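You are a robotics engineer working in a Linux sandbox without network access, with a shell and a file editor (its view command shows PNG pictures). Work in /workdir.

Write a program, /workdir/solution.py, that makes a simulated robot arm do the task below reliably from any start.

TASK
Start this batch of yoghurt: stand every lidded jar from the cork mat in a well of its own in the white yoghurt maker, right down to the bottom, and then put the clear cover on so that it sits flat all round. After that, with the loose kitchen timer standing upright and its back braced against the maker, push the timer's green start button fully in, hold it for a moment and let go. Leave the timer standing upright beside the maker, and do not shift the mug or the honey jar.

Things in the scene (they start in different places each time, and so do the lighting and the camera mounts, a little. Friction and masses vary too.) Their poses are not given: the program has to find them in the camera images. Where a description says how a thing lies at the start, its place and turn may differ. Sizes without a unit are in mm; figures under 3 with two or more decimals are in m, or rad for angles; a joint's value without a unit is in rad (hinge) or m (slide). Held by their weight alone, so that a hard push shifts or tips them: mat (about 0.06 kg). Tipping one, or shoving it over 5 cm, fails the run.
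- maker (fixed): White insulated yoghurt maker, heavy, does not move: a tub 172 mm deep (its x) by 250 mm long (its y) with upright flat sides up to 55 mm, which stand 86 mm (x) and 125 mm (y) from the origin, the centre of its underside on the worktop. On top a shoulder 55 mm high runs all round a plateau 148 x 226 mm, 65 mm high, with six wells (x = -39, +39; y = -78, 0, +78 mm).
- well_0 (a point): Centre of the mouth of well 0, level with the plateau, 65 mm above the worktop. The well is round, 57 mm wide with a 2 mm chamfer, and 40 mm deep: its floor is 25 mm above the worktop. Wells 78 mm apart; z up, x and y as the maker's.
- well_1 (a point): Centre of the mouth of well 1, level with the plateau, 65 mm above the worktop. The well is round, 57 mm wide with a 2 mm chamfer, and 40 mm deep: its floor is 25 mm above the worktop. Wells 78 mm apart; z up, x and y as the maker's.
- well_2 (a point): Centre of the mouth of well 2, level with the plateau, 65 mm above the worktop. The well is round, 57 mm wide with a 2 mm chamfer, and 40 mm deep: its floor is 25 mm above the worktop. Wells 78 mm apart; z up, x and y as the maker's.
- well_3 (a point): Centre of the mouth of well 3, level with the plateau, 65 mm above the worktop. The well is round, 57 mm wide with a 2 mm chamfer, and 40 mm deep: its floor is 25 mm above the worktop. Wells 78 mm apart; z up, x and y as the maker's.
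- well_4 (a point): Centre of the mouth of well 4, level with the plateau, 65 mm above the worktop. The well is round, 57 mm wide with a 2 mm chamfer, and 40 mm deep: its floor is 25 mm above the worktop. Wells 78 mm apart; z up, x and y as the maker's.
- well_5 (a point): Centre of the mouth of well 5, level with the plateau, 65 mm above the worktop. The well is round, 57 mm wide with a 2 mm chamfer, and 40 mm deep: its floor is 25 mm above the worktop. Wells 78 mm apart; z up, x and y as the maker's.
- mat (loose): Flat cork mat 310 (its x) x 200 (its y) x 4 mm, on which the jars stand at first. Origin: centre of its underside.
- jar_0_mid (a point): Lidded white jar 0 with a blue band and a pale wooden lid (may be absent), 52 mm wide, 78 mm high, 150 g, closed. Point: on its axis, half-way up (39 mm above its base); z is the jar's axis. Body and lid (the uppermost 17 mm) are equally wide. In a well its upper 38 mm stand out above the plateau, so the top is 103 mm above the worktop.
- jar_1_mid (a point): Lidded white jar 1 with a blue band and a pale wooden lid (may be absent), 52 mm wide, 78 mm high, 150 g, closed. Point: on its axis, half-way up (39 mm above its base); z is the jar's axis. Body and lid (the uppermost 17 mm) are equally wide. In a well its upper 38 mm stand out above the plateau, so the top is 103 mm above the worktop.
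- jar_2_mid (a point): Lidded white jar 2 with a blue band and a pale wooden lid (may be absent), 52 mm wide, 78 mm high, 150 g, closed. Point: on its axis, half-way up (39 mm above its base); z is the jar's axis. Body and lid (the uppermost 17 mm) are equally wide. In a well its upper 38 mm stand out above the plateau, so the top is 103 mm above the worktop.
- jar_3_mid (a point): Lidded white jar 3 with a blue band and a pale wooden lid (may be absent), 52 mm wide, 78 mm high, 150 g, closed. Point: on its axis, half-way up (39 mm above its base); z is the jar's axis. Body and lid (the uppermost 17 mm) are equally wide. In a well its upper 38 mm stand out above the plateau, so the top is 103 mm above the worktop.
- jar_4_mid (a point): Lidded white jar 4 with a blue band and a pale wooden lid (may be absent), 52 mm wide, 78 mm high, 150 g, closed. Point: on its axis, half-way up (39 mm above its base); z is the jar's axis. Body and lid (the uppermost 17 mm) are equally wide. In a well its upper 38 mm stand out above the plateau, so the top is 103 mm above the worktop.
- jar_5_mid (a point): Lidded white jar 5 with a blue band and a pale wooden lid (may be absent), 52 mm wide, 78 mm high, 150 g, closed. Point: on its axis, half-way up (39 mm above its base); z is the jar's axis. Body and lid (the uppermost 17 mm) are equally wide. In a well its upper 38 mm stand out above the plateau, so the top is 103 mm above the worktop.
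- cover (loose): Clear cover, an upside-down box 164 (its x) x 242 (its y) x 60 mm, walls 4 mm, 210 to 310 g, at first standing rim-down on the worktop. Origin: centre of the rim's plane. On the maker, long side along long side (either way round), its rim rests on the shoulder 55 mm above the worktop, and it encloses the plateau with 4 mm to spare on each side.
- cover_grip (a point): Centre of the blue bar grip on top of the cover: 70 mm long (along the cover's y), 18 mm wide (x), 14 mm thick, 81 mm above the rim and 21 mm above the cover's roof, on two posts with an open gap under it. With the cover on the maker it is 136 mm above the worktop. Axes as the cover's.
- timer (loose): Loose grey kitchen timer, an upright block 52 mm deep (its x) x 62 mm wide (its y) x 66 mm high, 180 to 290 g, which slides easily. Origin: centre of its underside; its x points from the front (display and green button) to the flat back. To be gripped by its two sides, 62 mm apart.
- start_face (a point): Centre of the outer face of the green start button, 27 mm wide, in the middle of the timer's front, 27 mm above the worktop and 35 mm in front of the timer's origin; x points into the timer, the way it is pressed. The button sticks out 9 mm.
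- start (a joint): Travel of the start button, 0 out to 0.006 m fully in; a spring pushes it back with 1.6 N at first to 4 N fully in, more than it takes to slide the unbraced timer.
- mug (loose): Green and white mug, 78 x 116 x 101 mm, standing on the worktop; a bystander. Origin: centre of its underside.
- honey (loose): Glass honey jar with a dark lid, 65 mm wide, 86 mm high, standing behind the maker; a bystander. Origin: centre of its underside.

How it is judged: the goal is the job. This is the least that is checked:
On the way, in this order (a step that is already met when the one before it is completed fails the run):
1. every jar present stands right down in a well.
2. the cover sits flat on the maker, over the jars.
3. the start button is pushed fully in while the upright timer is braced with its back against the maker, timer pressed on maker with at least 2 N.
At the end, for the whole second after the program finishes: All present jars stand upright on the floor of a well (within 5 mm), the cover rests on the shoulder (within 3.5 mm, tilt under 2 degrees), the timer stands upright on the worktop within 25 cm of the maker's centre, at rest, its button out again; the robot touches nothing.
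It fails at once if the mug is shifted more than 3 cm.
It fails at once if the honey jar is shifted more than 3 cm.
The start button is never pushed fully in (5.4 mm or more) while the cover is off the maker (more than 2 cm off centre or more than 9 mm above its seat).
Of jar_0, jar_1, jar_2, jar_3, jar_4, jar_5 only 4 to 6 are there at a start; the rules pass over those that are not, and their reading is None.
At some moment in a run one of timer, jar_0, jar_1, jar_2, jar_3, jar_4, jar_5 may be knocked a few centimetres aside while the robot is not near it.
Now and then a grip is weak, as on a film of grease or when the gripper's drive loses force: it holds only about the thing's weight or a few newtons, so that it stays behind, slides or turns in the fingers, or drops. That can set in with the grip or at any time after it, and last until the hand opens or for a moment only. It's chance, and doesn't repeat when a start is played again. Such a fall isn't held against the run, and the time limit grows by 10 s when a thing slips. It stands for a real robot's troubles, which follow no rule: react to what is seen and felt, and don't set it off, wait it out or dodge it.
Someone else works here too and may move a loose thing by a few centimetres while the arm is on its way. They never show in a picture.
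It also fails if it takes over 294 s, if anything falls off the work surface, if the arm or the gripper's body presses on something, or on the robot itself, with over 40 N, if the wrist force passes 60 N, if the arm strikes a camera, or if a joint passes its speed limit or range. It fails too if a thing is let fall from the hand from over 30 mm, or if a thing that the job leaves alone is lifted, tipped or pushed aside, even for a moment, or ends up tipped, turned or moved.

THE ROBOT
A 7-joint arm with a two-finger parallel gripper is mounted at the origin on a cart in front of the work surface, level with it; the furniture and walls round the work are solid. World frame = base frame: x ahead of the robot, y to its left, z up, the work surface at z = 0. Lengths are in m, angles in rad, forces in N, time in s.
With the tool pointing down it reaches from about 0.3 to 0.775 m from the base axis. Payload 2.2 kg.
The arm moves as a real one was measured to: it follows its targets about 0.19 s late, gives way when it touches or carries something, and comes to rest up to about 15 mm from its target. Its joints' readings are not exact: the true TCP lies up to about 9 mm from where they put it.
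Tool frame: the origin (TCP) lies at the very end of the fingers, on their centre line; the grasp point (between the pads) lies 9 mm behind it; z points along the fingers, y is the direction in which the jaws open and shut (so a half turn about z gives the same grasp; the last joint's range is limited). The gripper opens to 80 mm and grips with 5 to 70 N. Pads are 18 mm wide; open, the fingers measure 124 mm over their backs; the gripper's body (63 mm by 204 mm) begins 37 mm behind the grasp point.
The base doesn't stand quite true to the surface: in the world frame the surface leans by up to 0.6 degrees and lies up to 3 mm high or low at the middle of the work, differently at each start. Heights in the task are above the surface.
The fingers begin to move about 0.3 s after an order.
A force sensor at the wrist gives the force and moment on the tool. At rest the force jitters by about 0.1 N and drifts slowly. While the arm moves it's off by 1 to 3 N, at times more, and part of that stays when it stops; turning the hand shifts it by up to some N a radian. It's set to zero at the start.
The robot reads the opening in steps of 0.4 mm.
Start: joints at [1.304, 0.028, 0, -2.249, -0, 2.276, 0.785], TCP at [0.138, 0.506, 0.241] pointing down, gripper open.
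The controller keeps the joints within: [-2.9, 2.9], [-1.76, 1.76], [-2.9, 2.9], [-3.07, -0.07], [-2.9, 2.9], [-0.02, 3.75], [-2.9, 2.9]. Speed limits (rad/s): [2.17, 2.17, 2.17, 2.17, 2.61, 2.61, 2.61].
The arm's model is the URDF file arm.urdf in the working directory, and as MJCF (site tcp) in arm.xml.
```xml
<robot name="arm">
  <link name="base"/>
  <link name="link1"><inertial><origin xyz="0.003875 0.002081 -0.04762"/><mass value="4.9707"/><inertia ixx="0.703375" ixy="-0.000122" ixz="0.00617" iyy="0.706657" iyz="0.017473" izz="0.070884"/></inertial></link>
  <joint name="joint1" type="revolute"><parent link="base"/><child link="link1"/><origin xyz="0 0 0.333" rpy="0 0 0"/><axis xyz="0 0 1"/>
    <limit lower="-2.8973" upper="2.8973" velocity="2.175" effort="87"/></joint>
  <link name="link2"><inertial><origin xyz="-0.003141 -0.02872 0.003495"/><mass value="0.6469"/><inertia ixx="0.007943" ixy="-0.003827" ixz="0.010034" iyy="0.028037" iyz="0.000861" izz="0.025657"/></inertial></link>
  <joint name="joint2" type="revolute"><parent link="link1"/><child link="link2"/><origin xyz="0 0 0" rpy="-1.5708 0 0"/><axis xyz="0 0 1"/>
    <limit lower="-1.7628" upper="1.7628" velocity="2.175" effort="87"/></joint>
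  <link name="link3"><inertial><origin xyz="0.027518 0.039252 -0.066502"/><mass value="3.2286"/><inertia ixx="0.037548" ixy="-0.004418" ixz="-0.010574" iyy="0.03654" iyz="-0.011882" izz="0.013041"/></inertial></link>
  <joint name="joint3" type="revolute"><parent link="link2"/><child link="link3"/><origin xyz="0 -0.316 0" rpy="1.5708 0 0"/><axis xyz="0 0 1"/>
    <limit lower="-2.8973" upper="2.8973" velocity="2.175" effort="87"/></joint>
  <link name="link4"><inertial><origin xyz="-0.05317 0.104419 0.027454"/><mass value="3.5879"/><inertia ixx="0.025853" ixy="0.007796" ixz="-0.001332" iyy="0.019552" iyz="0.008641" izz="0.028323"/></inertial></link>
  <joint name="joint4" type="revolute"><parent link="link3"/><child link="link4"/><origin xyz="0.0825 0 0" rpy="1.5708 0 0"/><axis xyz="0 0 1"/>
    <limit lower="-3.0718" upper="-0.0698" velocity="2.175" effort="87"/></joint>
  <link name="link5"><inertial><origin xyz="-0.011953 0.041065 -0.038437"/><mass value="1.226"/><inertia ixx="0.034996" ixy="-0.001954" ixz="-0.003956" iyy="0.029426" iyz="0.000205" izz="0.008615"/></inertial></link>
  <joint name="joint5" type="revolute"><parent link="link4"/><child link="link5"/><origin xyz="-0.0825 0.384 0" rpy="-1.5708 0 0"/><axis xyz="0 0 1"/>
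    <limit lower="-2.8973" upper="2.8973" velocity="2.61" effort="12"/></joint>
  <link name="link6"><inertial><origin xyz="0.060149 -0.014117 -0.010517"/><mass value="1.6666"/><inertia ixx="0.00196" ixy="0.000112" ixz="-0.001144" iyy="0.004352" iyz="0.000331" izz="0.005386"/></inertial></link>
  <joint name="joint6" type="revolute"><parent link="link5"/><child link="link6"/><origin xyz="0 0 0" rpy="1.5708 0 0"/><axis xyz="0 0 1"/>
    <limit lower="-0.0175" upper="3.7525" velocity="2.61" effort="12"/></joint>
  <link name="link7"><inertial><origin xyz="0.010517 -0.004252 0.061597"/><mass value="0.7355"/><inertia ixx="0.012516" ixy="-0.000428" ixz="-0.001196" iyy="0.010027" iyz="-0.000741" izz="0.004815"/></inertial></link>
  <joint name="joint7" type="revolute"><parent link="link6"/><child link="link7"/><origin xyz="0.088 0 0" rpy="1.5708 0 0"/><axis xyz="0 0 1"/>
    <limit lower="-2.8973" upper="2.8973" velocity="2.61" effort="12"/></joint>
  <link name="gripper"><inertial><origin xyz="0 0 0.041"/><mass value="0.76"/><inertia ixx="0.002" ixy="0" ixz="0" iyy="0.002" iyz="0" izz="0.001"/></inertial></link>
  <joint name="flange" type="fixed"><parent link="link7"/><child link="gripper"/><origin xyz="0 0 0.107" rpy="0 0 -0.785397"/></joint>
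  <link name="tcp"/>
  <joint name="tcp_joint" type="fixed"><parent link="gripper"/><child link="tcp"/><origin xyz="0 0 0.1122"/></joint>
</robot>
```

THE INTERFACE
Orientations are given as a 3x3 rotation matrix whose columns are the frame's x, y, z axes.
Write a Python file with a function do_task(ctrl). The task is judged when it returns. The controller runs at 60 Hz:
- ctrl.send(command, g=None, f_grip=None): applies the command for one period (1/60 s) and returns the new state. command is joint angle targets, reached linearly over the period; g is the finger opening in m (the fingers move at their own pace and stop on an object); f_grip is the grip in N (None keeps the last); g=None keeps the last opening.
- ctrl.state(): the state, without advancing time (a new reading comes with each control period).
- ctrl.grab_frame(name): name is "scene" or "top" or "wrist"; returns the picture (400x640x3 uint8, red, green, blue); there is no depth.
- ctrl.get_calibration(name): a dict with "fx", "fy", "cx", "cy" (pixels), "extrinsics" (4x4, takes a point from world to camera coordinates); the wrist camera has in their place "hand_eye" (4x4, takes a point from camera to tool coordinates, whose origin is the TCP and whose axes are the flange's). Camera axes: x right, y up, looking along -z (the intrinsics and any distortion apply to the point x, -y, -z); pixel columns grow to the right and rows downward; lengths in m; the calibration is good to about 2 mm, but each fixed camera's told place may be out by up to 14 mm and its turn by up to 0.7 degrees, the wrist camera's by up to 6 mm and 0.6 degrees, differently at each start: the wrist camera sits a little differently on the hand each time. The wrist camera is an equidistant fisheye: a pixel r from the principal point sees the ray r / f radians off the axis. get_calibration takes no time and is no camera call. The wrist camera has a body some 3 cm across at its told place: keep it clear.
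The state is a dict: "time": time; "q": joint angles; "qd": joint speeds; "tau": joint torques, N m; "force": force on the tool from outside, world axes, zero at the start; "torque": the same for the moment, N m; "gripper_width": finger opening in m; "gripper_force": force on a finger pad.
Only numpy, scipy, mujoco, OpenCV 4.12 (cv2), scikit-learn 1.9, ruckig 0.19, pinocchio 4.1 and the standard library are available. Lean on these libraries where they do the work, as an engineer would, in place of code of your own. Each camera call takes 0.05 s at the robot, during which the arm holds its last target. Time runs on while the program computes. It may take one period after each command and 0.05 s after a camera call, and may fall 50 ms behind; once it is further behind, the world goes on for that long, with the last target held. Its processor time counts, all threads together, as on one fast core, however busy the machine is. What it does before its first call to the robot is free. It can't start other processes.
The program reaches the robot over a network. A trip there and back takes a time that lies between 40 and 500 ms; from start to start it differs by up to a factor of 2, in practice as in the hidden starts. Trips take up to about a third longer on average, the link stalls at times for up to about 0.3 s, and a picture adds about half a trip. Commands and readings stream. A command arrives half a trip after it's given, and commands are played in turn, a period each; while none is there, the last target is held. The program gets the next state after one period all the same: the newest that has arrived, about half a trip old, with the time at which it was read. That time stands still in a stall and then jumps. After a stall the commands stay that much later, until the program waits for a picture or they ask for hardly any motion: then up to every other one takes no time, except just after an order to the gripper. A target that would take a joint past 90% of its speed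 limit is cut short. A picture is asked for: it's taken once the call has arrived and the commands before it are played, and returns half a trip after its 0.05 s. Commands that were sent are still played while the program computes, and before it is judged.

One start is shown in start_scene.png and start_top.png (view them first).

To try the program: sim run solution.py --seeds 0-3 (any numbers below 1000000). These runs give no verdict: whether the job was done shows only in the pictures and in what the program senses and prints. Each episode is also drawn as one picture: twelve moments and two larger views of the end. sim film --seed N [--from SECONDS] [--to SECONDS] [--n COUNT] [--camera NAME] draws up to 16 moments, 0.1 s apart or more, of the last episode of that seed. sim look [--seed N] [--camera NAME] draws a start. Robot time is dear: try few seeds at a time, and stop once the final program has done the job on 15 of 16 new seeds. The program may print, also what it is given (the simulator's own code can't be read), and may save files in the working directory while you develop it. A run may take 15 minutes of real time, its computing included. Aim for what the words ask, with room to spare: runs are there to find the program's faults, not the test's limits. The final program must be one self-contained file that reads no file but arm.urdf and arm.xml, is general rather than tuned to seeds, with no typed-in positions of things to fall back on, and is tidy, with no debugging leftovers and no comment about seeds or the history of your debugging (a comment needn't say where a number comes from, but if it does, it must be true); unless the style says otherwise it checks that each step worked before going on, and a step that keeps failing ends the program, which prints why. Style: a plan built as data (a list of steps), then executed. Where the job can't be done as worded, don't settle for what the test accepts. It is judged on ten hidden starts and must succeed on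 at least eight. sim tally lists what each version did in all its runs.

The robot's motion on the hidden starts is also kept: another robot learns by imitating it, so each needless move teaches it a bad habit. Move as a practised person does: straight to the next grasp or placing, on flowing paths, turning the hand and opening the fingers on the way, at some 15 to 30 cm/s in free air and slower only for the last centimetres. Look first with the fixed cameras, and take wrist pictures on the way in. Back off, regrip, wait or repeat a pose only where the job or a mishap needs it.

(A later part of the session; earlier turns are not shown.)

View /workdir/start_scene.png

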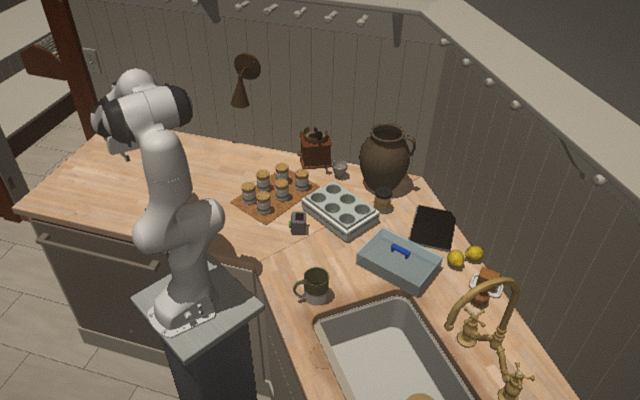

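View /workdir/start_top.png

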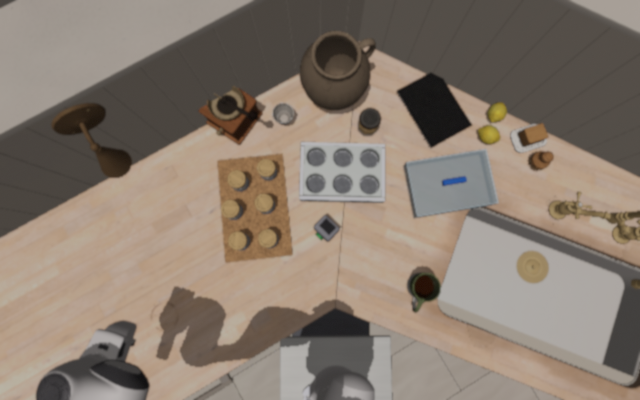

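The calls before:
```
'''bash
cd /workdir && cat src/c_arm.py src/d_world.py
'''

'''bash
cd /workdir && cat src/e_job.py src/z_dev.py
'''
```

```text
# ---------------------------------------------------------------- the arm

RATE = 60
FREE_SPEED, TURN_SPEED, TILT_SPEED = 0.27, 1.2, 0.35
JOINT_SPEEDS = np.array([1.2] * 4 + [1.4, 1.4, 1.8])
FULLY_OPEN = 80 * MM
NO_ORDER = None, None

# The servo, as identified from recorded joint torques: joint and Cartesian springs and dampers,
# dry friction in the joints, and a weight at the hand that it does not compensate.
JOINT_SPRING, HAND_SPRING = np.diag([40, 30, 50, 25, 35, 25, 10.0]), np.diag([400] * 3 + [15.0] * 3)
JOINT_DAMPER, HAND_DAMPER = np.diag([4, 6, 5, 5, 3, 2, 1.0]), np.diag([37] * 3 + [2.0] * 3)
FRICTION = np.array([0.88, 1.08, 0.7, 0.67, 0.85, 0.69, 0.32])
UNCOMPENSATED_WEIGHT = 2.4


def stance(place, yaw, pitch=0.0):
    """A pose of the hand: TCP, yaw, pitch (the fingers lean towards the camera's side) and roll."""
    return np.array([*place, yaw, pitch, 0.0])


def stance_frame(pose):
    return frame(pose[:3], Rotation.from_euler("ZYX", [pose[3], -pose[4], np.pi + pose[5]]).as_matrix())


def raised(pose, height):
    return pose + [0, 0, height, 0, 0, 0]


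class Arm:
    """Smooth, force-guarded Cartesian moves, with the servo's lag and friction fed forward."""

    def __init__(self, ctrl, model):
        self.ctrl, self.model, self.data = ctrl, model, mujoco.MjData(model)
        self.state = ctrl.state()
        self.offsets = np.zeros(7)  # true joint angles less their readings
        self.load = 0.0  # weight of the thing in the hand
        self.goal, self.rate = np.array(self.state["q"]), np.zeros(7)
        self.rubbing, self.trim = np.zeros(7), np.zeros(7)
        self.trail = deque([self.goal] * 24, 24)
        self.forces = deque([self.state["force"]], 4)
        self.fresh = True  # whether the last period brought a new reading

    def tool(self, q=None):
        """The tool frame at the joint readings q, by default the latest."""
        self.data.qpos[:] = (self.state["q"] if q is None else q) + self.offsets
        mujoco.mj_kinematics(self.model, self.data)
        mujoco.mj_comPos(self.model, self.data)
        return frame(self.data.site_xpos[0], self.data.site_xmat[0].reshape(3, 3))

    def jacobian(self, point):
        """Of a world point fixed to the hand, at the joint angles last given to tool()."""
        jacobian = np.zeros((6, 7))
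        mujoco.mj_jac(self.model, self.data, jacobian[:3], jacobian[3:], np.array(point), self.model.nbody - 1)
        return jacobian

    def pose(self, q=None):
        """The hand's stance at the joint readings q, by default where it is meant to be."""
        q = self.goal if q is None else q
        tool = self.tool(q)
        yaw, pitch, roll = Rotation.from_matrix(tool[:3, :3]).as_euler("ZYX")
        nominal = q[0] + q[2] - q[6] + np.pi / 4
        return np.array([*tool[:3, 3], nominal + wrap(yaw - nominal), -pitch, wrap(roll - np.pi)])

    @property
    def force(self):
        return np.mean(self.forces, 0)

    @property
    def width(self):
        return self.state["gripper_width"]

    def solve(self, q, pose, rounds=2):
        """Joint angles near q for a stance; on the way the elbow and the forearm untwist."""
        target, ease = stance_frame(pose), np.array([1, 1, 0.25, 1, 0.15, 1, 1])
        low, high = (self.model.jnt_range + [0.05, -0.05]).T
        for _ in range(rounds):
            tool = self.tool(q)
            error, jacobian = twist_between(tool, target), self.jacobian(tool[:3, 3])
            inverse = (jacobian * ease).T @ np.linalg.inv((jacobian * ease) @ jacobian.T + 1e-6 * np.eye(6))
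            untwist = -q * [0, 0, 1, 0, 1, 0, 0] * min(0.5, np.linalg.norm(error * ([30] * 3 + [5] * 3)))
            q = np.clip(q + untwist + inverse @ (error - jacobian @ untwist), low, high)
        return q

    def can_reach(self, poses):
        """Whether the hand can go through the stances in turn with room in every joint."""
        q, start = self.goal, self.pose()
        for end in poses:
            for pose in np.linspace(start, end, 9)[1:]:
                q = self.solve(q, pose, 3)
            room = np.abs(self.model.jnt_range - q[:, None]).min()
            if room < 0.07 or np.linalg.norm(twist_between(self.tool(q), stance_frame(end))) > 0.003:
                return False
            start = end
        return True

    def tick(self, goal, fingers=NO_ORDER, steer=False):
        """One control period towards the goal; fingers is an order (opening, force) to the gripper."""
        step = goal - self.goal
        rate, correction = step * RATE, self.correction() if steer else 0
        self.trim = np.clip(self.trim + correction, -0.02, 0.02)
        self.rubbing += (np.sign(step + correction) - self.rubbing) * -np.expm1(-np.abs(step + correction) / 0.0012)
        self.tool(goal)
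        jacobian, torque = self.jacobian(self.data.xpos[-1]), np.zeros(7)
        mujoco.mj_crb(self.model, self.data)
        mujoco.mj_mulM(self.model, self.data, torque, np.clip((rate - self.rate) * RATE, -6, 6))
        torque += (JOINT_DAMPER + jacobian.T @ HAND_DAMPER @ jacobian) @ rate + FRICTION * self.rubbing
        torque += jacobian[2] * (UNCOMPENSATED_WEIGHT + self.load)
        command = goal + self.trim + np.linalg.solve(JOINT_SPRING + jacobian.T @ HAND_SPRING @ jacobian, torque)
        self.goal, self.rate = goal, rate
        self.trail.append(goal)
        before, self.state = self.state["time"], self.ctrl.send(command, *fingers)
        self.fresh = self.state["time"] > before
        self.forces.append(self.state["force"])

    def correction(self):
        """Integral action on the distance from the path lately asked for, which the link's delay does not affect."""
        trail = np.array(self.trail)[:-5]
        along, errors = np.diff(trail, axis=0), trail[:-1] - self.state["q"]
        share = np.clip(-(errors * along).sum(1) / ((along ** 2).sum(1) + 1e-14), 0, 1)
        errors = errors + share[:, None] * along
        error = errors[(errors ** 2).sum(1).argmin()]
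        gain = 2.5 / RATE / (1 + (np.linalg.norm(along, axis=1).max() * RATE / 0.4) ** 2)
        return gain * np.clip(error, -0.01, 0.01)

    def move(self, legs, guard=None, fingers=NO_ORDER, when=0.0, blend=0.4):
        """Flow through legs of (stance, speed); True if the guard stopped it.

        The order to the fingers is given `when` seconds after the start or, if negative, before the end.
        """
        poses, times = [self.pose()], [0.0]
        for pose, speed in legs:
            change = pose - poses[-1]
            tilt = np.linalg.norm([*change[4:], change[3] * (pose[4] + poses[-1][4]) / 2])
            times.append(times[-1] + max(np.linalg.norm(change[:3]) / speed, abs(change[3]) / TURN_SPEED,
                                         tilt / TILT_SPEED, 1e-3))
            poses.append(pose)
        window = np.hanning(int(blend * RATE) + 2)[1:-1]
        clock = np.arange(-len(window) + 1, times[-1] * RATE + len(window)) / RATE
        path = np.stack([np.convolve(np.interp(clock, times, values), window / window.sum(), "valid")
                         for values in np.transpose(poses)], 1)
        end = len(path) - 1
        order_at = min(end, when * RATE + (end if when < 0 else 0))
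        unloaded, progress, pace = self.force, 0.0, 1.0
        while progress < end:
            goal = self.solve(self.goal, [np.interp(progress + pace, np.arange(end + 1), values) for values in path.T])
            haste = max(1.0, (np.abs(goal - self.goal) * RATE / JOINT_SPEEDS).max())
            progress, pace = progress + pace / haste, min(1.0, 1.05 * pace / haste)
            order, fingers = (fingers, NO_ORDER) if progress >= order_at else (NO_ORDER, fingers)
            steer = self.fresh and np.linalg.norm(self.force - unloaded) < 3
            self.tick(self.goal + (goal - self.goal) / haste, order, steer)
            if guard and guard():
                self.rate = np.zeros(7)
                return True
        return False

    def hold(self, seconds, until=None, fingers=NO_ORDER):
        """Keep still for a time, or until the condition is met (then True)."""
        for index in range(int(seconds * RATE)):
            self.tick(self.goal, NO_ORDER if index else fingers)
            if until and until():
                return True
        return False

    def ease_off(self, fingers=NO_ORDER):
        """Stop pressing: let the goal come back to where the hand is."""
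        self.trim = self.trim / 2
        for left in range(12, 0, -1):
            self.rubbing *= 0.75
            self.goal = self.goal + (self.state["q"] - self.goal) / left
            self.tick(self.goal, fingers if left == 12 else NO_ORDER)

    def bump(self, limit):
        """A guard against any force beyond the present one."""
        unloaded = self.force
        return lambda: np.linalg.norm(self.force - unloaded) > limit

    def touch(self, legs, direction, limit, blend=0.25):
        """Move until something pushes back against the direction with limit(), a force; False if nothing does."""
        unloaded = self.force

        def pushed_back():
            return (unloaded - self.force) @ direction > limit() or np.linalg.norm(self.force - unloaded) > limit() + 10

        return self.move(legs, pushed_back, blend=blend) or self.hold(0.3, pushed_back)

    def picture(self, camera):
        image = self.ctrl.grab_frame(camera)
        self.state = self.ctrl.state()
        return image


# ---------------------------------------------------------------- room for the hand

def footprint(size, step=1.0):
    """Points covering a thing's underside, at most a step apart."""
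    return lattice(*(np.linspace(-side / 2, side / 2, int(side / step) + 2) for side in size[:2]), [0])


def finger_points(opening):
    """The outside of the two fingers, each an array of points in the tool frame."""
    sections = ((0, 9, 15), (-18, 9, 15), (-27, 10.5, 22), (-46, 10.5, 22))  # z, half-width, thickness
    finger = np.vstack([lattice((-x, 0, x), (0, y / 2, y), [z]) for z, x, y in sections]) * MM + [0, opening / 2, 0]
    return finger, finger * [1, -1, 1]


BODY_POINTS = np.vstack([footprint(np.array([63, 204]) * MM, 12 * MM) - 46 * MM * UP,
                         lattice((-31.5, 31.5), span(102, 17), [-100]) * MM, circle(55 * MM, -140 * MM, around(16))])
JAR_POINTS = np.vstack([circle(JAR_RADIUS, z, around(16)) for z in (0, JAR_HEIGHT)])


class Terrain:
    """A height map of upright convex solids, each given by points round it and its height."""
    CELL, CORNER, SHAPE = 2.5 * MM, np.array([-0.1, -0.8]), (440, 640)

    def __init__(self, solids):
        self.maps = {0: np.full(self.SHAPE, -1, np.float32)}
        for points, height in sorted(solids, key=lambda solid: solid[1]):
            cv2.fillConvexPoly(self.maps[0], cv2.convexHull(self.cells(points)[:, ::-1].copy()), float(height))

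    def cells(self, points):
        return np.clip(np.round((points[:, :2] - self.CORNER) / self.CELL), 0, np.subtract(self.SHAPE, 1)).astype(np.int32)

    def overrun(self, points, margin):
        """How far the points must rise to keep the margin from every solid."""
        if margin not in self.maps:
            size = 2 * round(margin / self.CELL) + 1
            self.maps[margin] = cv2.dilate(self.maps[0], cv2.getStructuringElement(cv2.MORPH_ELLIPSE, (size, size)))
        return (self.maps[margin][tuple(self.cells(points).T)] + margin - points[:, 2]).max()

    def room(self, points):
        """The widest of a few margins that the points keep; negative if they are inside a solid."""
        return next((margin for margin in (15 * MM, 10 * MM, 7.5 * MM, 5 * MM, 2.5 * MM, 0)
                     if self.overrun(points, margin) <= 0), -5 * MM)


def crowding(room):
    """The cost of little room, on a par with radians of turning the hand."""
    return np.interp(room, np.array([-5, 0, 2.5, 5, 7.5, 10, 15]) * MM, [30, 10, 5, 2.5, 1, 0.3, 0])


def upper_hull(heights):
    """Indices of the corners of the lowest concave profile over evenly spaced heights."""
    corners = [0]
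    while corners[-1] < len(heights) - 1:
        ahead = np.arange(len(heights) - 1, corners[-1], -1)
        corners.append(ahead[np.argmax((heights[ahead] - heights[corners[-1]]) / (ahead - corners[-1]))])
    return corners


# ---------------------------------------------------------------- what is known of the scene

class World:
    """Where things are believed to be, and the cameras that tell."""

    def __init__(self, arm):
        self.arm = arm
        self.calibration = {name: arm.ctrl.get_calibration(name) for name in ("top", "scene", "wrist")}
        self.mounts = {name: np.linalg.inv(self.calibration[name]["extrinsics"]) for name in ("top", "scene")}
        self.hand_eye = find_hand_eye(arm.picture("wrist"), self.calibration["wrist"])
        self.top, scene = self.fixed_view("top"), self.fixed_view("scene")
        self.maker = find_maker(self.top, *WORKSPACE, span(87 * DEG, 3 * DEG))
        gap = find_maker(scene, self.maker[:3, 3], 0.19, [heading(self.maker)])[:3, 3] - self.maker[:3, 3]
        scene.eye -= gap
        self.mat = find_mat(self.top)
        self.jars = find_jars_on_mat(self.top, self.mat)  # bases of the jars still to be loaded
        self.filled = set()  # wells with a jar
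        self.cover = find_bar(self.top, *WORKSPACE)
        if self.cover is None:
            raise Setback("the cover is not seen")
        self.mug = find_mug(self.top, self.maker)
        self.timer = find_timer(self.top, scene, self.maker, self.mug)
        self.clutter = self.find_clutter()
        self.maker[:3, 3] += gap / 2
        self.shift_top_camera(gap / 2)
        # Uncertainty of the maker's pose, the joints' offsets and the wrist camera's pose about the TCP.
        self.covariance = np.diag(np.square([*spread(20, 3, 0.3, 3), *[0.5 * DEG] * 7, *spread(0.3, 0.3, 0.35, 0.2)]))
        self.maker_measured = False

    def fixed_view(self, name):
        return View(self.arm.picture(name), self.calibration[name], self.mounts[name])

    def shift_top_camera(self, shift):
        """Correct the top camera's told place, and with it all that was found from there."""
        self.top.eye += shift
        self.jars = [jar + shift for jar in self.jars]
        for pose in (self.mounts["top"], self.mat, self.cover, self.mug, self.timer):
            pose[:3, 3] += shift

    def find_clutter(self):
        """How dark the top picture is outside the known things: what stands there may be tall."""
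        for points, height in self.solids() + [(apply(self.mat, footprint(MAT_SIZE + 15 * MM)), 0)]:
            self.top.hide(np.vstack([points, points * [1, 1, 0] + height * UP]))
        bright = np.percentile(self.top.read(self.top.light, Patch(self.maker[:3, 3], 0.3, 0, 0.01).points), 75)
        darkness = np.clip((bright - self.top.light - 0.25) / 0.4, 0, 1) * cv2.erode(self.top.clear, np.ones((7, 7)))
        return cv2.dilate(darkness.astype(np.float32), cv2.getStructuringElement(cv2.MORPH_ELLIPSE, (9, 9)))

    def clutter_under(self, points):
        """How many of the points hang over the clutter behind the work."""
        beyond = distance(points, np.zeros(3)) > distance(self.maker[:3, 3], np.zeros(3))
        return self.top.read(self.clutter, points[None])[0] @ beyond

    def well(self, index):
        """The middle of a well's floor."""
        return apply(self.maker, WELLS[index] + WELL_FLOOR * UP)

    def seat(self):
        """The cover's pose when it is on."""
        return self.maker @ upright(MAKER_SIZE[2] * UP)

    def solids(self, without=(), cover=None, jars=None):
        """The things in the hand's way; the cover's pose and the loose jars may be given other than they are."""
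        def box(pose, size, height):
            return apply(pose, footprint(size)), pose[2, 3] + height

        cover = self.cover if cover is None else cover
        bases = (self.jars if jars is None else jars) + [self.well(index) for index in self.filled]
        handle = self.mug @ upright((MUG_REACH / 2, 0, 0))
        things = {"maker": [box(self.maker, MAKER_SIZE, PLATEAU)],
                  "jars": [(base + JAR_POINTS[:16], base[2] + JAR_HEIGHT) for base in bases],
                  "cover": [box(cover, COVER_SIZE, COVER_SIZE[2]), box(cover, BAR_SIZE, BAR_HEIGHT + BAR_SIZE[2] / 2)],
                  "timer": [box(self.timer, TIMER_SIZE, TIMER_SIZE[2])],
                  "mug": [(apply(self.mug, circle(MUG_RADIUS + 3 * MM, 0, around(16))), MUG_HEIGHT),
                          box(handle, np.array([MUG_REACH + 6 * MM, 24 * MM]), 0.9 * MUG_HEIGHT)]}
        return [solid for name, solids in things.items() if name not in without for solid in solids]

    def hand_points(self, opening):
        """Fingers, body and camera, in the tool frame."""
        camera = self.hand_eye[:3, 3] + lattice(*[(-16 * MM, 0, 16 * MM)] * 3)
        return np.vstack([*finger_points(opening), BODY_POINTS, camera])

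    def wrist_view(self):
        """A wrist picture, taken once the arm has caught up with its commands; the hand is marked as hiding."""
        self.arm.hold(0.13)
        view = View(self.arm.picture("wrist"), self.calibration["wrist"], self.hand_eye)
        for finger in finger_points(self.arm.width):
            view.hide(finger)
        for across in span(80 * MM, 20 * MM):
            view.hide(lattice((-10, 20), (-10, 10), [-46]) * MM + [0, across, 0])
        view.aim(self.arm.tool() @ self.hand_eye)
        return view

    def measure_maker(self, view):
        """Refine the maker's pose, the joints' offsets and the wrist camera's pose together (a Kalman update)."""
        for index in self.filled:
            view.hide(self.well(index) + JAR_POINTS + (PLATEAU - WELL_FLOOR) * UP * (JAR_POINTS[:, 2:] == 0))
        guess, doubt = self.maker, spread(2, 2, 0.7, 0.7)
        if not self.maker_measured:
            shifts = lattice(span(36 * MM, 3 * MM), span(36 * MM, 3 * MM), span(6 * MM, 6 * MM))
            guess, doubt = seek(view, maker_outline, [guess], shifts, 3.5)[1], spread(6, 6, 1.2, 2)
            guess = fit(view, maker_outline, guess, doubt, (8, 6, 5, 4, 4)).pose
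        found = fit(view, maker_outline, guess, doubt, (4, 3, 2.5, 2, 1.5, 1.2))
        DBG(('maker',twist_between(self.maker, found.pose)*1000,found.matched,round(found.share,2)))
        if found.matched < 50 or found.share < 0.35:
            return
        tool, origin = self.arm.tool(), self.maker[:3, 3]
        axes, lever = tool[:3, :3], origin - tool[:3, 3]
        by_camera = np.block([[axes, np.cross(axes.T, lever).T], [np.zeros((3, 3)), axes]])
        sensitivity = np.hstack([np.eye(6), -self.arm.jacobian(origin), -by_camera])
        noise = 2 * np.linalg.inv(found.information + np.diag(doubt ** -2)) + np.diag(spread(0.25, 0.3, 0.1, 0.1) ** 2)
        gain = self.covariance @ sensitivity.T @ np.linalg.inv(sensitivity @ self.covariance @ sensitivity.T + noise)
        change = gain @ twist_between(self.maker, found.pose)
        self.covariance -= gain @ sensitivity @ self.covariance
        self.maker = nudged(self.maker, change[:6])
        self.arm.offsets += change[6:13]
        self.hand_eye = nudged(np.eye(4), change[13:]) @ self.hand_eye
        view.aim(self.arm.tool() @ self.hand_eye)
        DBG(('  kf',twist_between(np.eye(4),self.maker)*1000,self.arm.offsets*1000))
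        if not self.maker_measured:
            self.shift_top_camera(change[:3] * [1, 1, 0])
        self.maker_measured = True

    def measure_held(self, view, outline, held, doubt):
        """The pose in the tool frame of the thing in the hand, which may have slid or turned; None if not seen."""
        view.aim(self.hand_eye)
        found = fit(view, outline, held, doubt)
        DBG(('held',twist_between(held, found.pose)*1000,found.pose[:3,3]*1000,found.matched,round(found.share,2)))
        return found.pose if found.share > 0.5 else None
```

```text
# ---------------------------------------------------------------- the steps

JAR_GRIP_DEPTH, JAR_OPENING, WELL_OPENING, BAR_OPENING = 25 * MM, 76 * MM, 63 * MM, 50 * MM
GRIP_FORCE = 40
HOVER = 40 * MM  # of the fingertips above a thing while it is looked at
TRAVEL_MARGIN = 20 * MM
LEAN = 20 * DEG  # keeps the hand's body and camera off the cover
FINGERTIP = 8 * MM  # from the TCP to the leaning fingertips' leading edge
PRESS_FORCE = 9
# Ways to grip the timer, in its own frame: by its sides, with the camera over its back or its front; and, only
# to lift it out of a corner where those do not fit, across its top, well above the button.
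SIDE_GRIPS = [stance((x * MM, 0, z * MM), side, lean * np.cos(side)) for side in (0, np.pi)
              for x, z, lean in ((-6, 42, 0), (-10, 48, 0), (8, 48, 0), (0, 38, LEAN), (-3, 42, 0.7 * LEAN))]
TOP_GRIPS = [stance((0, y * MM, 49 * MM), side * np.pi / 2) for side in (-1, 1) for y in (0, -12, 12)]
TimerMove = namedtuple("TimerMove", "grip room target braces")


def stance_on(thing, local, near_yaw):
    """A stance given in an upright thing's frame, in the world; of its equal yaws, the nearest to near_yaw."""
    return stance(apply(thing, local[:3]), near_yaw + wrap(heading(thing) + local[3] - near_yaw), local[4])


def stance_holding(held, place, yaw):
    """The stance that puts the held thing (its pose in the tool frame) upright at a place."""
    pose = stance(np.zeros(3), yaw, np.arctan2(held[0, 2], -held[2, 2]))
    pose[:3] = place - apply(stance_frame(pose), held[:3, 3])
    return pose


def yaw_choices(place, base=0.0, step=15 * DEG):
    """The yaws, base plus whole steps, that the last joint allows at a place."""
    yaws = base + span(2 * np.pi, step)
    return yaws[np.abs(yaws - np.arctan2(place[1], place[0]) - np.pi / 4) < 2.72]


class Job:
    """The actions that a plan's steps name. Each may be called again after a Setback."""

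    def __init__(self, arm, world):
        self.arm, self.world = arm, world
        self.held = None  # pose in the tool frame of the thing in the hand
        self.held_width = 0.0
        self.covered = False
        self.move = None  # the move that the held timer is on

    # ---- getting about and gripping

    def route(self, goal, points, terrain, lift=0.0):
        """Legs to a stance, no higher than the things on the way ask for, and round the clutter."""
        start = self.arm.pose()
        if distance(start[:3], goal[:3]) < 25 * MM and abs(start[3] - goal[3]) < 0.3 and start[2] > goal[2] - 10 * MM:
            return [(goal, FREE_SPEED / 2)]
        share = np.linspace(0, 1, 17)[:, None]
        inward = -np.r_[(start + goal)[:2] / np.linalg.norm((start + goal)[:2]), np.zeros(4)]
        for bow in (0, 0.04, 0.08):
            poses = start + share * (goal - start) + bow * (1 - np.abs(2 * share - 1)) * inward
            clouds = [apply(stance_frame(pose), points) for pose in poses]
            clutter = [self.world.clutter_under(cloud) for cloud in clouds]
            if max(clutter) < max(clutter[0], clutter[-1]) + 3:
                break
        heights = poses[:, 2] + np.maximum(0, [terrain.overrun(cloud, TRAVEL_MARGIN) for cloud in clouds])
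        heights[0] = max(heights[0], start[2] + lift)
        corners = upper_hull(heights)
        poses[:, 2] = np.interp(np.arange(len(poses)), corners, heights[corners])
        stops = sorted({*corners, len(poses) // 2})
        return [(poses[index], FREE_SPEED if index else 0.18) for index in stops] + [(goal, 0.15)]

    def travel(self, goal, opening):
        """Take the empty hand to a stance, setting the fingers on the way."""
        legs = self.route(goal, self.world.hand_points(max(opening, self.arm.width)), Terrain(self.world.solids()))
        clear_after = np.linalg.norm((legs[0][0] - self.arm.pose())[:3]) / legs[0][1]
        if self.arm.move(legs, self.arm.bump(15), (opening, GRIP_FORCE), clear_after):
            self.back_off()
            raise Setback("the hand ran into something")

    def carry(self, goal, shape, name):
        """Take the held thing, with these points on its outside, to a stance."""
        points = np.vstack([self.world.hand_points(self.held_width), apply(self.held, shape)])
        legs = self.route(goal, points, Terrain(self.world.solids(without=[name])), 15 * MM)
        bumped = self.arm.bump(16)
        if self.arm.move(legs, lambda: self.lost() or bumped()):
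            self.check_grip()
            self.back_off()
            raise Setback(f"the {name} ran into something")

    def back_off(self):
        """After an unexpected touch: go back the way the hand came, and up."""
        back = self.arm.pose(self.arm.state["q"])
        back[:3] += 10 * MM * self.arm.force / np.linalg.norm(self.arm.force)
        self.arm.move([(back, 0.1), (raised(back, HOVER), 0.12)])

    def lost(self):
        return self.arm.width < self.held_width - 6 * MM

    def check_grip(self):
        if self.lost():
            self.held, self.arm.load = None, 0.0
            raise Setback("it slipped from the fingers")

    def grasp(self, pose, thing, width, weight):
        """Come down on a thing from above it and close the fingers on it."""
        arm = self.arm
        above = np.r_[pose[:2], (pose[2] + 2 * arm.pose()[2]) / 3, pose[3:]]
        opening = arm.width
        if arm.move([(above, 0.1), (pose, 0.1)], arm.bump(8), (0.0, GRIP_FORCE), -0.35, blend=0.3):
            arm.hold(0.1, fingers=(opening, None))
            self.back_off()
            raise Setback("the fingers came down on something")
        widths = deque(maxlen=5)

        def closed():
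            widths.extend([arm.width] * arm.fresh)
            return len(widths) == 5 and np.ptp(widths) < 0.9 * MM and arm.width < opening - 4 * MM

        if not arm.hold(1.5, closed) or abs(arm.width - width) > 4 * MM:
            found = arm.width
            arm.hold(0.6, fingers=(opening, None))
            raise Setback(f"the fingers closed to {found / MM:.0f} mm, not {width / MM:.0f} mm")
        held = np.linalg.inv(arm.tool()) @ thing
        DBG(('grasp',held[:3,3]*1000,arm.width,arm.state['gripper_force'],arm.force))
        held[1, 3] = 0
        self.held, self.held_width, arm.load = held, width, weight

    def release(self, opening):
        self.held, self.arm.load = None, 0.0
        self.arm.ease_off((opening, None))
        if not self.arm.hold(1.5, lambda: self.arm.width > self.held_width + 4 * MM):
            raise Setback("the fingers do not open")

    def held_pose(self):
        return self.arm.tool() @ self.held

    def lower_onto(self, pose, limit, speed):
        """Lower the held thing to where it should rest; the height above that at which it is stopped."""
        start = self.arm.pose()
        over = np.r_[pose[:2], start[2] - 4 * MM, pose[3:]]
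        self.arm.touch([(over, 0.05), (raised(pose, 5 * MM), speed), (raised(pose, -9 * MM), 0.025)], -UP, limit)
        DBG(('lower',(self.arm.pose(self.arm.state['q'])-pose)*1000,self.arm.force))
        return self.arm.tool()[2, 3] - pose[2]

    # ---- jars

    def yaw_costs(self, place, opening, terrain, base=0.0):
        """The yaws open to the upright hand at a place, and how cramped it is at each."""
        yaws, points = yaw_choices(place, base), self.world.hand_points(opening)
        clouds = [apply(stance_frame(stance(place, yaw)), points) for yaw in yaws]
        return yaws, np.array([crowding(terrain.room(cloud)) + 0.4 * self.world.clutter_under(cloud) for cloud in clouds])

    def well_yaw_costs(self, well):
        world = self.world
        place = world.well(well) + (JAR_HEIGHT - JAR_GRIP_DEPTH) * UP
        yaws, costs = self.yaw_costs(place, WELL_OPENING, Terrain(world.solids(without=["maker"])), heading(world.maker))
        if not world.maker_measured:
            to_middle = world.maker[:3, 3] - place
            costs += 1.5 * np.maximum(0, np.abs(wrap(yaws - np.arctan2(to_middle[1], to_middle[0]))) - 60 * DEG)
        return yaws, costs

    def jar_grip(self, jar, well):
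        """The stance for gripping a jar that leaves room and needs little turning, now and at the well."""
        place = jar + (JAR_HEIGHT - JAR_GRIP_DEPTH) * UP
        others = [other for other in self.world.jars if other is not jar]
        yaws, costs = self.yaw_costs(place, JAR_OPENING, Terrain(self.world.solids(jars=others)), self.arm.pose()[3] % (15 * DEG))
        well_yaws, well_costs = self.well_yaw_costs(well)
        onward = (well_costs + 0.6 * np.abs(yaws[:, None] - well_yaws)).min(1)
        return stance(place, yaws[np.argmin(costs + onward + 0.7 * np.abs(yaws - self.arm.pose()[3]))])

    def update_jars(self, view, centre):
        """Put the jars seen round a place in the stead of the nearest known ones; returns those seen."""
        world = self.world
        seen = [pose[:3, 3] for pose in measure_jars(view, centre, 0.11)]
        seen = [jar for jar in seen if not within(world.maker, MAKER_SIZE, jar)]
        if seen:
            gaps = np.array([distance(seen, jar) for jar in world.jars])
            rows, columns = linear_sum_assignment(np.minimum(gaps, 0.08) ** 2)
            replaced = {row for row, column in zip(rows, columns) if gaps[row, column] < 0.08}
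            world.jars = [jar for row, jar in enumerate(world.jars) if row not in replaced] + seen
        return seen

    def pick_jar(self, well):
        world = self.world
        jar = min(world.jars, key=lambda base: distance(base, world.well(well)))
        grip = self.jar_grip(jar, well)
        for _ in range(3):
            self.travel(raised(grip, JAR_GRIP_DEPTH + HOVER), JAR_OPENING)
            expected = jar
            jar = min(self.update_jars(world.wrist_view(), expected), key=partial(distance, expected), default=None)
            if jar is None:
                raise Setback("no jar is seen under the hand")
            grip = self.jar_grip(jar, well)
            if distance(jar, expected) < 25 * MM and abs(grip[3] - self.arm.pose()[3]) < 20 * DEG:
                break
        self.grasp(grip, upright(jar), 2 * JAR_RADIUS, JAR_WEIGHT)
        world.jars = [other for other in world.jars if other is not jar]

    def insert_jar(self, well):
        arm, world = self.arm, self.world
        yaws, costs = self.well_yaw_costs(well)
        yaw = yaws[np.argmin(costs + 0.6 * np.abs(yaws - arm.pose()[3]))]
        depth = PLATEAU - WELL_FLOOR
        self.carry(raised(stance_holding(self.held, world.well(well), yaw), depth + TRAVEL_MARGIN + MM), JAR_POINTS, "jar")
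        maker_view = world.wrist_view()
        held = world.measure_held(maker_view, jar_outline, self.held, np.array([2 * MM, MM, 2 * MM, 0.3 * DEG, 0.7 * DEG, 0.1 * DEG]))
        self.check_grip()
        if held is None:
            raise Setback("the jar is not seen in the hand")
        self.held = held
        maker_view.hide(apply(held, JAR_POINTS * [1.05, 1.05, 1]))
        maker_view.aim(arm.tool() @ world.hand_eye)
        world.measure_maker(maker_view)
        if not world.maker_measured:
            raise Setback("the wells are not seen")
        seated = stance_holding(held, world.well(well), yaw)

        def limit():
            """Enough to slide down the chamfer; little at the floor."""
            return 16 if arm.tool()[2, 3] > seated[2] + 10 * MM else 4.5

        if self.lower_onto(seated, limit, 0.055) > 5 * MM:
            arm.move([(raised(arm.pose(arm.state["q"]), TRAVEL_MARGIN), 0.1)])
            raise Setback("the jar caught on the well's rim")
        self.release(WELL_OPENING)
        world.filled.add(well)

    def load_jar(self, well):
        if self.held is None:
            self.pick_jar(well)
        try:
            self.insert_jar(well)
        except Setback:
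            if self.held is None:
                self.world.jars.append(self.arm.tool()[:3, 3] * [1, 1, 0] + MAT_SIZE[2] * UP)
            raise

    def check_mat(self):
        """From above the cover, where the arm hides nothing, see that no jar is left; else steps to load it."""
        world = self.world
        self.travel(raised(self.cover_grip(), HOVER + 17 * MM), BAR_OPENING)
        world.jars = find_jars_on_mat(world.fixed_view("top"), world.mat)
        if world.jars:
            return jar_steps(world) + [Step("check_mat")]
        return []

    # ---- cover

    def cover_yaw_on(self, yaw):
        """The hand's yaw with the cover on the maker that is nearest to this one."""
        yaws = yaw_choices(self.world.maker[:3, 3], heading(self.world.maker) + np.pi / 2, np.pi)
        return yaws[np.abs(yaws - yaw).argmin()]

    def cover_grip(self):
        cover, now = self.world.cover, self.arm.pose()[3]
        place = apply(cover, (BAR_HEIGHT - 10 * MM) * UP)
        return stance(place, min(yaw_choices(place, heading(cover) + np.pi / 2, np.pi),
                                 key=lambda yaw: abs(yaw - now) + 2 * abs(self.cover_yaw_on(yaw) - yaw)))

    def see_cover(self):
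        cover = measure_cover(self.world.wrist_view(), self.world.cover[:3, 3], 0.12)
        if cover is None:
            raise Setback("the cover is not seen")
        self.world.cover = cover

    def put_cover_on(self):
        arm, world = self.arm, self.world
        if self.held is None:
            for _ in range(3):
                hover = raised(self.cover_grip(), HOVER + 17 * MM)
                if np.abs(hover - arm.pose()).max() > 2 * MM or abs(arm.width - BAR_OPENING) > 5 * MM:
                    self.travel(hover, BAR_OPENING)
                self.see_cover()
                if distance(world.cover[:3, 3], hover[:3]) < 25 * MM:
                    break
            self.grasp(self.cover_grip(), world.cover, BAR_SIZE[0], COVER_WEIGHT)
            self.held[:3, :3] = self.squared(self.held[:3, :3])
        yaw, seat = self.cover_yaw_on(arm.pose()[3]), world.seat()[:3, 3]
        clear = WELL_FLOOR + JAR_HEIGHT + TRAVEL_MARGIN - MAKER_SIZE[2]
        self.carry(raised(stance_holding(self.held, seat, yaw), clear), footprint(COVER_SIZE, 20 * MM), "cover")
        held = world.measure_held(world.wrist_view(), cover_outline, self.held, spread(1.5, 1.5, 0.7, 0.5))
        self.check_grip()
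        if held is not None:
            self.held = held
        yaw -= wrap(heading(stance_frame(stance(seat, yaw)) @ self.held) - heading(world.maker), np.pi)
        if self.lower_onto(stance_holding(self.held, seat, yaw), lambda: 7, 0.07) > 4 * MM:
            arm.move([(raised(arm.pose(arm.state["q"]), TRAVEL_MARGIN), 0.1)])
            raise Setback("the cover caught on the maker")
        world.cover = world.seat()
        self.release(BAR_OPENING)
        arm.move([(raised(arm.pose(), HOVER + 5 * MM), 0.15)])
        self.see_cover()
        error = twist_between(world.seat(), world.cover)
        DBG(('seat',error*1000))
        if error[2] > 3 * MM or np.linalg.norm(error[3:5]) > 1.5 * DEG:
            raise Setback("the cover does not sit flat")
        self.covered = True

    @staticmethod
    def squared(rotation):
        """A box's rotation in the tool frame once the pads have brought its nearest axis into line with the jaws."""
        axis = rotation[:, np.abs(rotation[1]).argmax()]
        return Rotation.from_rotvec(np.cross(axis, [0, np.sign(axis[1]), 0])).as_matrix() @ rotation

    # ---- timer

    def before_maker(self, along, gap=0.0):
        """The timer's pose with its back to the maker's near side."""
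        return self.world.maker @ upright((-(MAKER_SIZE[0] + TIMER_SIZE[0]) / 2 - gap, along, 0))

    def timer_misfit(self):
        """The timer's gap to the maker's near side, its place along it, and its turn from square."""
        local = np.linalg.inv(self.before_maker(0)) @ self.world.timer
        return -local[0, 3], local[1, 3], heading(local)

    def press_stance(self, timer, side, near_yaw, short_by=0.0):
        """The closed fingertips at the button's face; side is the hand's yaw to the timer, none or a half turn."""
        local = stance(BUTTON - [FINGERTIP + short_by, 0, 3 * MM], side, LEAN * np.cos(side))
        return stance_on(timer, local, near_yaw)

    def timer_move(self, solids):
        """The roomiest way, with least turning, to brace the timer or, failing that, to bring it into the open."""
        arm, world, terrain = self.arm, self.world, Terrain(solids)
        hand, now, here = world.hand_points(FULLY_OPEN), arm.pose()[3], self.timer_misfit()[1]

        def room_at(pose):
            return terrain.room(apply(stance_frame(pose), hand))

        options = []
        for grips, braces, gap in ((SIDE_GRIPS, True, 0), (TOP_GRIPS, False, 85 * MM)):
            for grip, along in product(grips, span(60 * MM, 30 * MM)):
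                target = self.before_maker(along, gap)
                end = stance_on(target, grip, np.pi / 4)
                start = stance_on(world.timer, grip, end[3])
                after = [end, self.press_stance(target, grip[3], end[3], 15 * MM)] if braces else [end]
                on_mat = within(world.mat, MAT_SIZE, apply(target, footprint(TIMER_SIZE, 20 * MM)), 15 * MM).any()
                room, room_after = room_at(start), min(map(room_at, after))
                cost = 2 * crowding(room) + crowding(room_after + 5 * MM) + 10 * on_mat + 8 * (not braces) \
                    + 5 * abs(along - here) + 0.5 * (abs(start[3] - now) + abs(end[3] - start[3])) \
                    + 0.3 * abs(grip[4]) + 20 * abs(grip[2] - 40 * MM)
                options.append((cost, TimerMove(start, room, target, braces), [raised(start, HOVER), start, end]))
        for _, move, poses in sorted(options, key=lambda option: option[0]):
            if arm.can_reach(poses):
                return move
        raise Setback("the timer is out of reach")

    def see_timer(self, view):
        timer = measure_timer(view, self.world.timer[:3, 3] * [1, 1, 0], 0.1)
        if timer is None:
            raise Setback("the timer is not seen")
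        self.world.timer = timer

    def see_round_timer(self, view):
        """The timer, and the cover if it is still on the worktop and in the picture: either may have been moved."""
        self.see_timer(view)
        if not self.covered and view.read(view.clear, apply(self.world.cover, [[BAR_HEIGHT * UP]])).all():
            cover = measure_cover(view, self.world.cover[:3, 3], 0.1)
            self.world.cover = self.world.cover if cover is None else cover

    def look_at_maker(self):
        """On the way to the timer, measure it and the maker from above."""
        world = self.world
        yaw = self.timer_move(world.solids(without=["timer"])).grip[3]
        middle = (world.maker[:3, 3] + world.timer[:3, 3]) / 2
        self.travel(stance(apply(upright(middle, yaw), (-25 * MM, 0, 0.2)), yaw), FULLY_OPEN)
        view = world.wrist_view()
        world.measure_maker(view)
        if not world.maker_measured:
            raise Setback("the wells are not seen")
        self.see_round_timer(view)

    def pick_timer(self):
        """Grip the timer; False if it is better left until the cover is out of the way."""
        world, hover = self.world, None
        for _ in range(4):
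            move = self.timer_move(world.solids(without=["timer"]))
            DBG(('timer move',move.grip*1000,move.room,move.braces))
            if not self.covered and (move.room < 5 * MM or not move.braces):
                return False
            if hover is not None and distance(move.grip[:3], hover[:3]) < 25 * MM \
                    and np.abs(move.grip - hover)[3:].max() < 20 * DEG:
                break
            hover = raised(move.grip, TIMER_SIZE[2] + HOVER - move.grip[2])
            self.travel(hover, FULLY_OPEN)
            self.see_round_timer(world.wrist_view())
        if move.room < 0:
            raise Setback("there is no room for the hand at the timer")
        self.grasp(move.grip, world.timer, TIMER_SIZE[1 if move.braces else 0], TIMER_WEIGHT)
        self.held[:3, :3] = self.squared(self.held[:3, :3])
        self.move = move
        return True

    def brace_timer(self):
        arm, world = self.arm, self.world
        if self.held is None and not self.pick_timer():
            return []
        target, braces = self.move.target, self.move.braces
        yaw = arm.pose()[3] + wrap(heading(target) - heading(self.held_pose()))

        def holding(gap, height):
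            return stance_holding(self.held, apply(target, (-gap, 0, height)), yaw)

        self.carry(holding(25 * MM * braces, 12 * MM), footprint(TIMER_SIZE, 10 * MM), "timer")
        held = world.measure_held(world.wrist_view(), timer_outline, self.held, spread(2, 2, 1, 0.5))
        self.check_grip()
        if held is not None:
            self.held = held
        if braces:
            arm.touch([(holding(6 * MM, 3 * MM), 0.06), (holding(-10 * MM, 3 * MM), 0.025)], target[:3, 0], lambda: 3)
        down = arm.pose(arm.state["q"])
        if not arm.touch([(raised(down, -25 * MM), 0.025)], -UP, lambda: 4):
            raise Setback("the timer did not touch the worktop")
        world.timer = self.held_pose()
        DBG(('timer down',twist_between(target,world.timer)*1000,arm.force))
        self.release(FULLY_OPEN)
        return [] if braces else [Step("brace_timer")]

    def push_timer(self, side, limit):
        """Push on the button, towards the maker, up to a force; returns the stances along the push."""
        arm, world = self.arm, self.world
        gap, _, _ = self.timer_misfit()
        square = world.maker.copy()
        square[:3, 3] = apply(world.timer, BUTTON) - world.maker[:3, :3] @ BUTTON
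        short_by = partial(self.press_stance, square, side, arm.pose()[3])
        if not arm.hold(1.2, lambda: arm.width < 3 * MM):
            raise Setback("the fingers do not close")
        arm.touch([(short_by(9 * MM), 0.08), (short_by(-gap - 35 * MM), 0.025)], square[:3, 0], lambda: limit)
        return short_by

    def press_start(self):
        arm, world = self.arm, self.world
        gap, along, turn = self.timer_misfit()
        if gap > 50 * MM or abs(turn) > 30 * DEG or abs(along) > (MAKER_SIZE[1] - TIMER_SIZE[1]) / 2:
            return [Step("brace_timer"), Step("press_start")]
        now = arm.pose()
        side = np.pi * (np.cos(now[3] - heading(world.maker)) < 0)
        ready = raised(self.press_stance(self.before_maker(along, gap), side, now[3], 17 * MM), 20 * MM)
        if distance(now[:3], world.timer[:3, 3]) < 20 * MM and now[2] < TIMER_SIZE[2]:
            arm.move([(ready, 0.1)], arm.bump(10), (0.0, GRIP_FORCE), 0.3)
        else:
            # A timer left alone since it was braced may have been moved: look before coming down beside it.
            self.travel(raised(ready, 40 * MM), 0.0)
        self.see_timer(world.wrist_view())
        if np.abs(np.subtract(self.timer_misfit(), (gap, along, turn)) / (8 * MM, 15 * MM, 8 * DEG)).max() > 1:
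            return [Step("press_start")]
        gap, along, turn = self.timer_misfit()
        DBG(('press gap',gap*1000,turn/DEG))
        if gap > 8 * MM or abs(turn) > 8 * DEG:
            self.push_timer(side, 5)
            world.timer = self.before_maker(along)
            self.travel_back(17 * MM)
            return [Step("press_start")]
        unloaded, inward = arm.force, world.maker[:3, 0]
        short_by = self.push_timer(side, PRESS_FORCE)
        arm.hold(0.8)
        force = (unloaded - arm.force) @ inward
        travel = (arm.tool()[:3, 3] - short_by(-gap)[:3]) @ inward
        DBG(('press',force,travel*1000,(arm.pose(arm.state['q'])-short_by(0))*1000))
        arm.move([(short_by(15 * MM), 0.08), (raised(short_by(20 * MM), 60 * MM), 0.2)])
        if force < PRESS_FORCE - 3 or abs(travel - BUTTON_TRAVEL) > 4 * MM:
            raise Setback(f"the button went in {travel / MM:.0f} mm under {force:.0f} N")
        return []

    def travel_back(self, length):
        pose = self.arm.pose(self.arm.state["q"])
        pose[:3] += 20 * MM * UP - (length + BUTTON_TRAVEL) * self.world.maker[:3, 0]
        self.arm.move([(pose, 0.1)])

    def check_timer(self):
        self.see_timer(self.world.wrist_view())


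# ---------------------------------------------------------------- the plan

Step = namedtuple("Step", "action arguments", defaults=[()])
ATTEMPTS, MOST_STEPS = 5, 30


def jar_steps(world):
    """A well for each loose jar: the nearest wells, filled from the far ones, so that no jar is carried over another."""
    free = sorted(set(range(len(WELLS))) - world.filled,
                  key=lambda well: (WELLS[well, 0], distance(world.well(well), world.mat[:3, 3])))
    return [Step("load_jar", (well,)) for well in reversed(free[:len(world.jars)])]


def build_plan(job):
    """The steps of the job. The timer is moved first if the cover would leave the hand no room to grip it."""
    world = job.world
    late = job.timer_move(world.solids(without=["timer", "jars"], cover=world.seat()))
    early = job.timer_move(world.solids(without=["timer"]))
    DBG(('late/early',late.room,late.braces,early.room,early.braces))
    loading = [*jar_steps(world), Step("check_mat"), Step("put_cover_on")]
    starting = [Step("press_start"), Step("check_timer")]
    if (late.room < 10 * MM or not late.braces) and early.room >= 5 * MM and early.braces:
        return [Step("look_at_maker"), Step("brace_timer"), *loading, *starting]
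    return [*loading, Step("brace_timer"), *starting]


def execute(job, plan):
    """Carry out the steps in turn; a step may return further steps, which are done next."""
    pending = deque(plan)
    for _ in range(MOST_STEPS):
        step = pending.popleft()
        for attempt in range(1, ATTEMPTS + 1):
            try:
                DBG((f"{job.arm.state['time']:.1f}", step))
                pending.extendleft(reversed(getattr(job, step.action)(*step.arguments) or []))
                break
            except Setback as setback:
                print(f"{job.arm.state['time']:.1f} s, {step.action}, attempt {attempt}: {setback}")
        else:
            raise Setback(f"{step.action} keeps failing")
        if not pending:
            return
    raise Setback("steps keep having to be done again")


MODEL = mujoco.MjModel.from_xml_path("arm.xml")


def do_task(ctrl):
    arm = Arm(ctrl, MODEL)
    try:
        job = Job(arm, World(arm))
        execute(job, build_plan(job))
        print(f"Done after {arm.state['time']:.0f} s.")
    except Setback as setback:
        print(f"Stopped: {setback}.")


import pickle, os, time as _time
np.set_printoptions(precision=1, suppress=True, linewidth=200)
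_do = do_task
class Rec:
    def __init__(s, c): s.c = c; s.log = []; s.fr = []; s.goals = []
    def state(s): return s.c.state()
    def get_calibration(s, n): return s.c.get_calibration(n)
    def send(s, q, g=None, f=None):
        r = s.c.send(q, g, f); s.log.append((np.array(q), r, g, ARM[0].goal.copy(), ARM[0].trim.copy())); return r
    def grab_frame(s, n):
        im = s.c.grab_frame(n); s.fr.append((n, im, s.c.state(), ARM[0].offsets.copy(), WORLD[0].__dict__.get('hand_eye'))); return im
ARM = []; WORLD = []
_ai, _wi = Arm.__init__, World.__init__
def _a(s, *a): ARM[:] = [s]; _ai(s, *a)
def _w(s, *a): WORLD[:] = [s]; _wi(s, *a)
Arm.__init__, World.__init__ = _a, _w
def do_task(c):
    r = Rec(c)
    try: _do(r)
    finally:
        name = 'runs/%d.pk' % int(r.fr[0][1].sum()); print('saved', name)
        pickle.dump(dict(log=r.log, fr=r.fr, cal={n: c.get_calibration(n) for n in ('top', 'scene', 'wrist')}), open(name, 'wb'))
```

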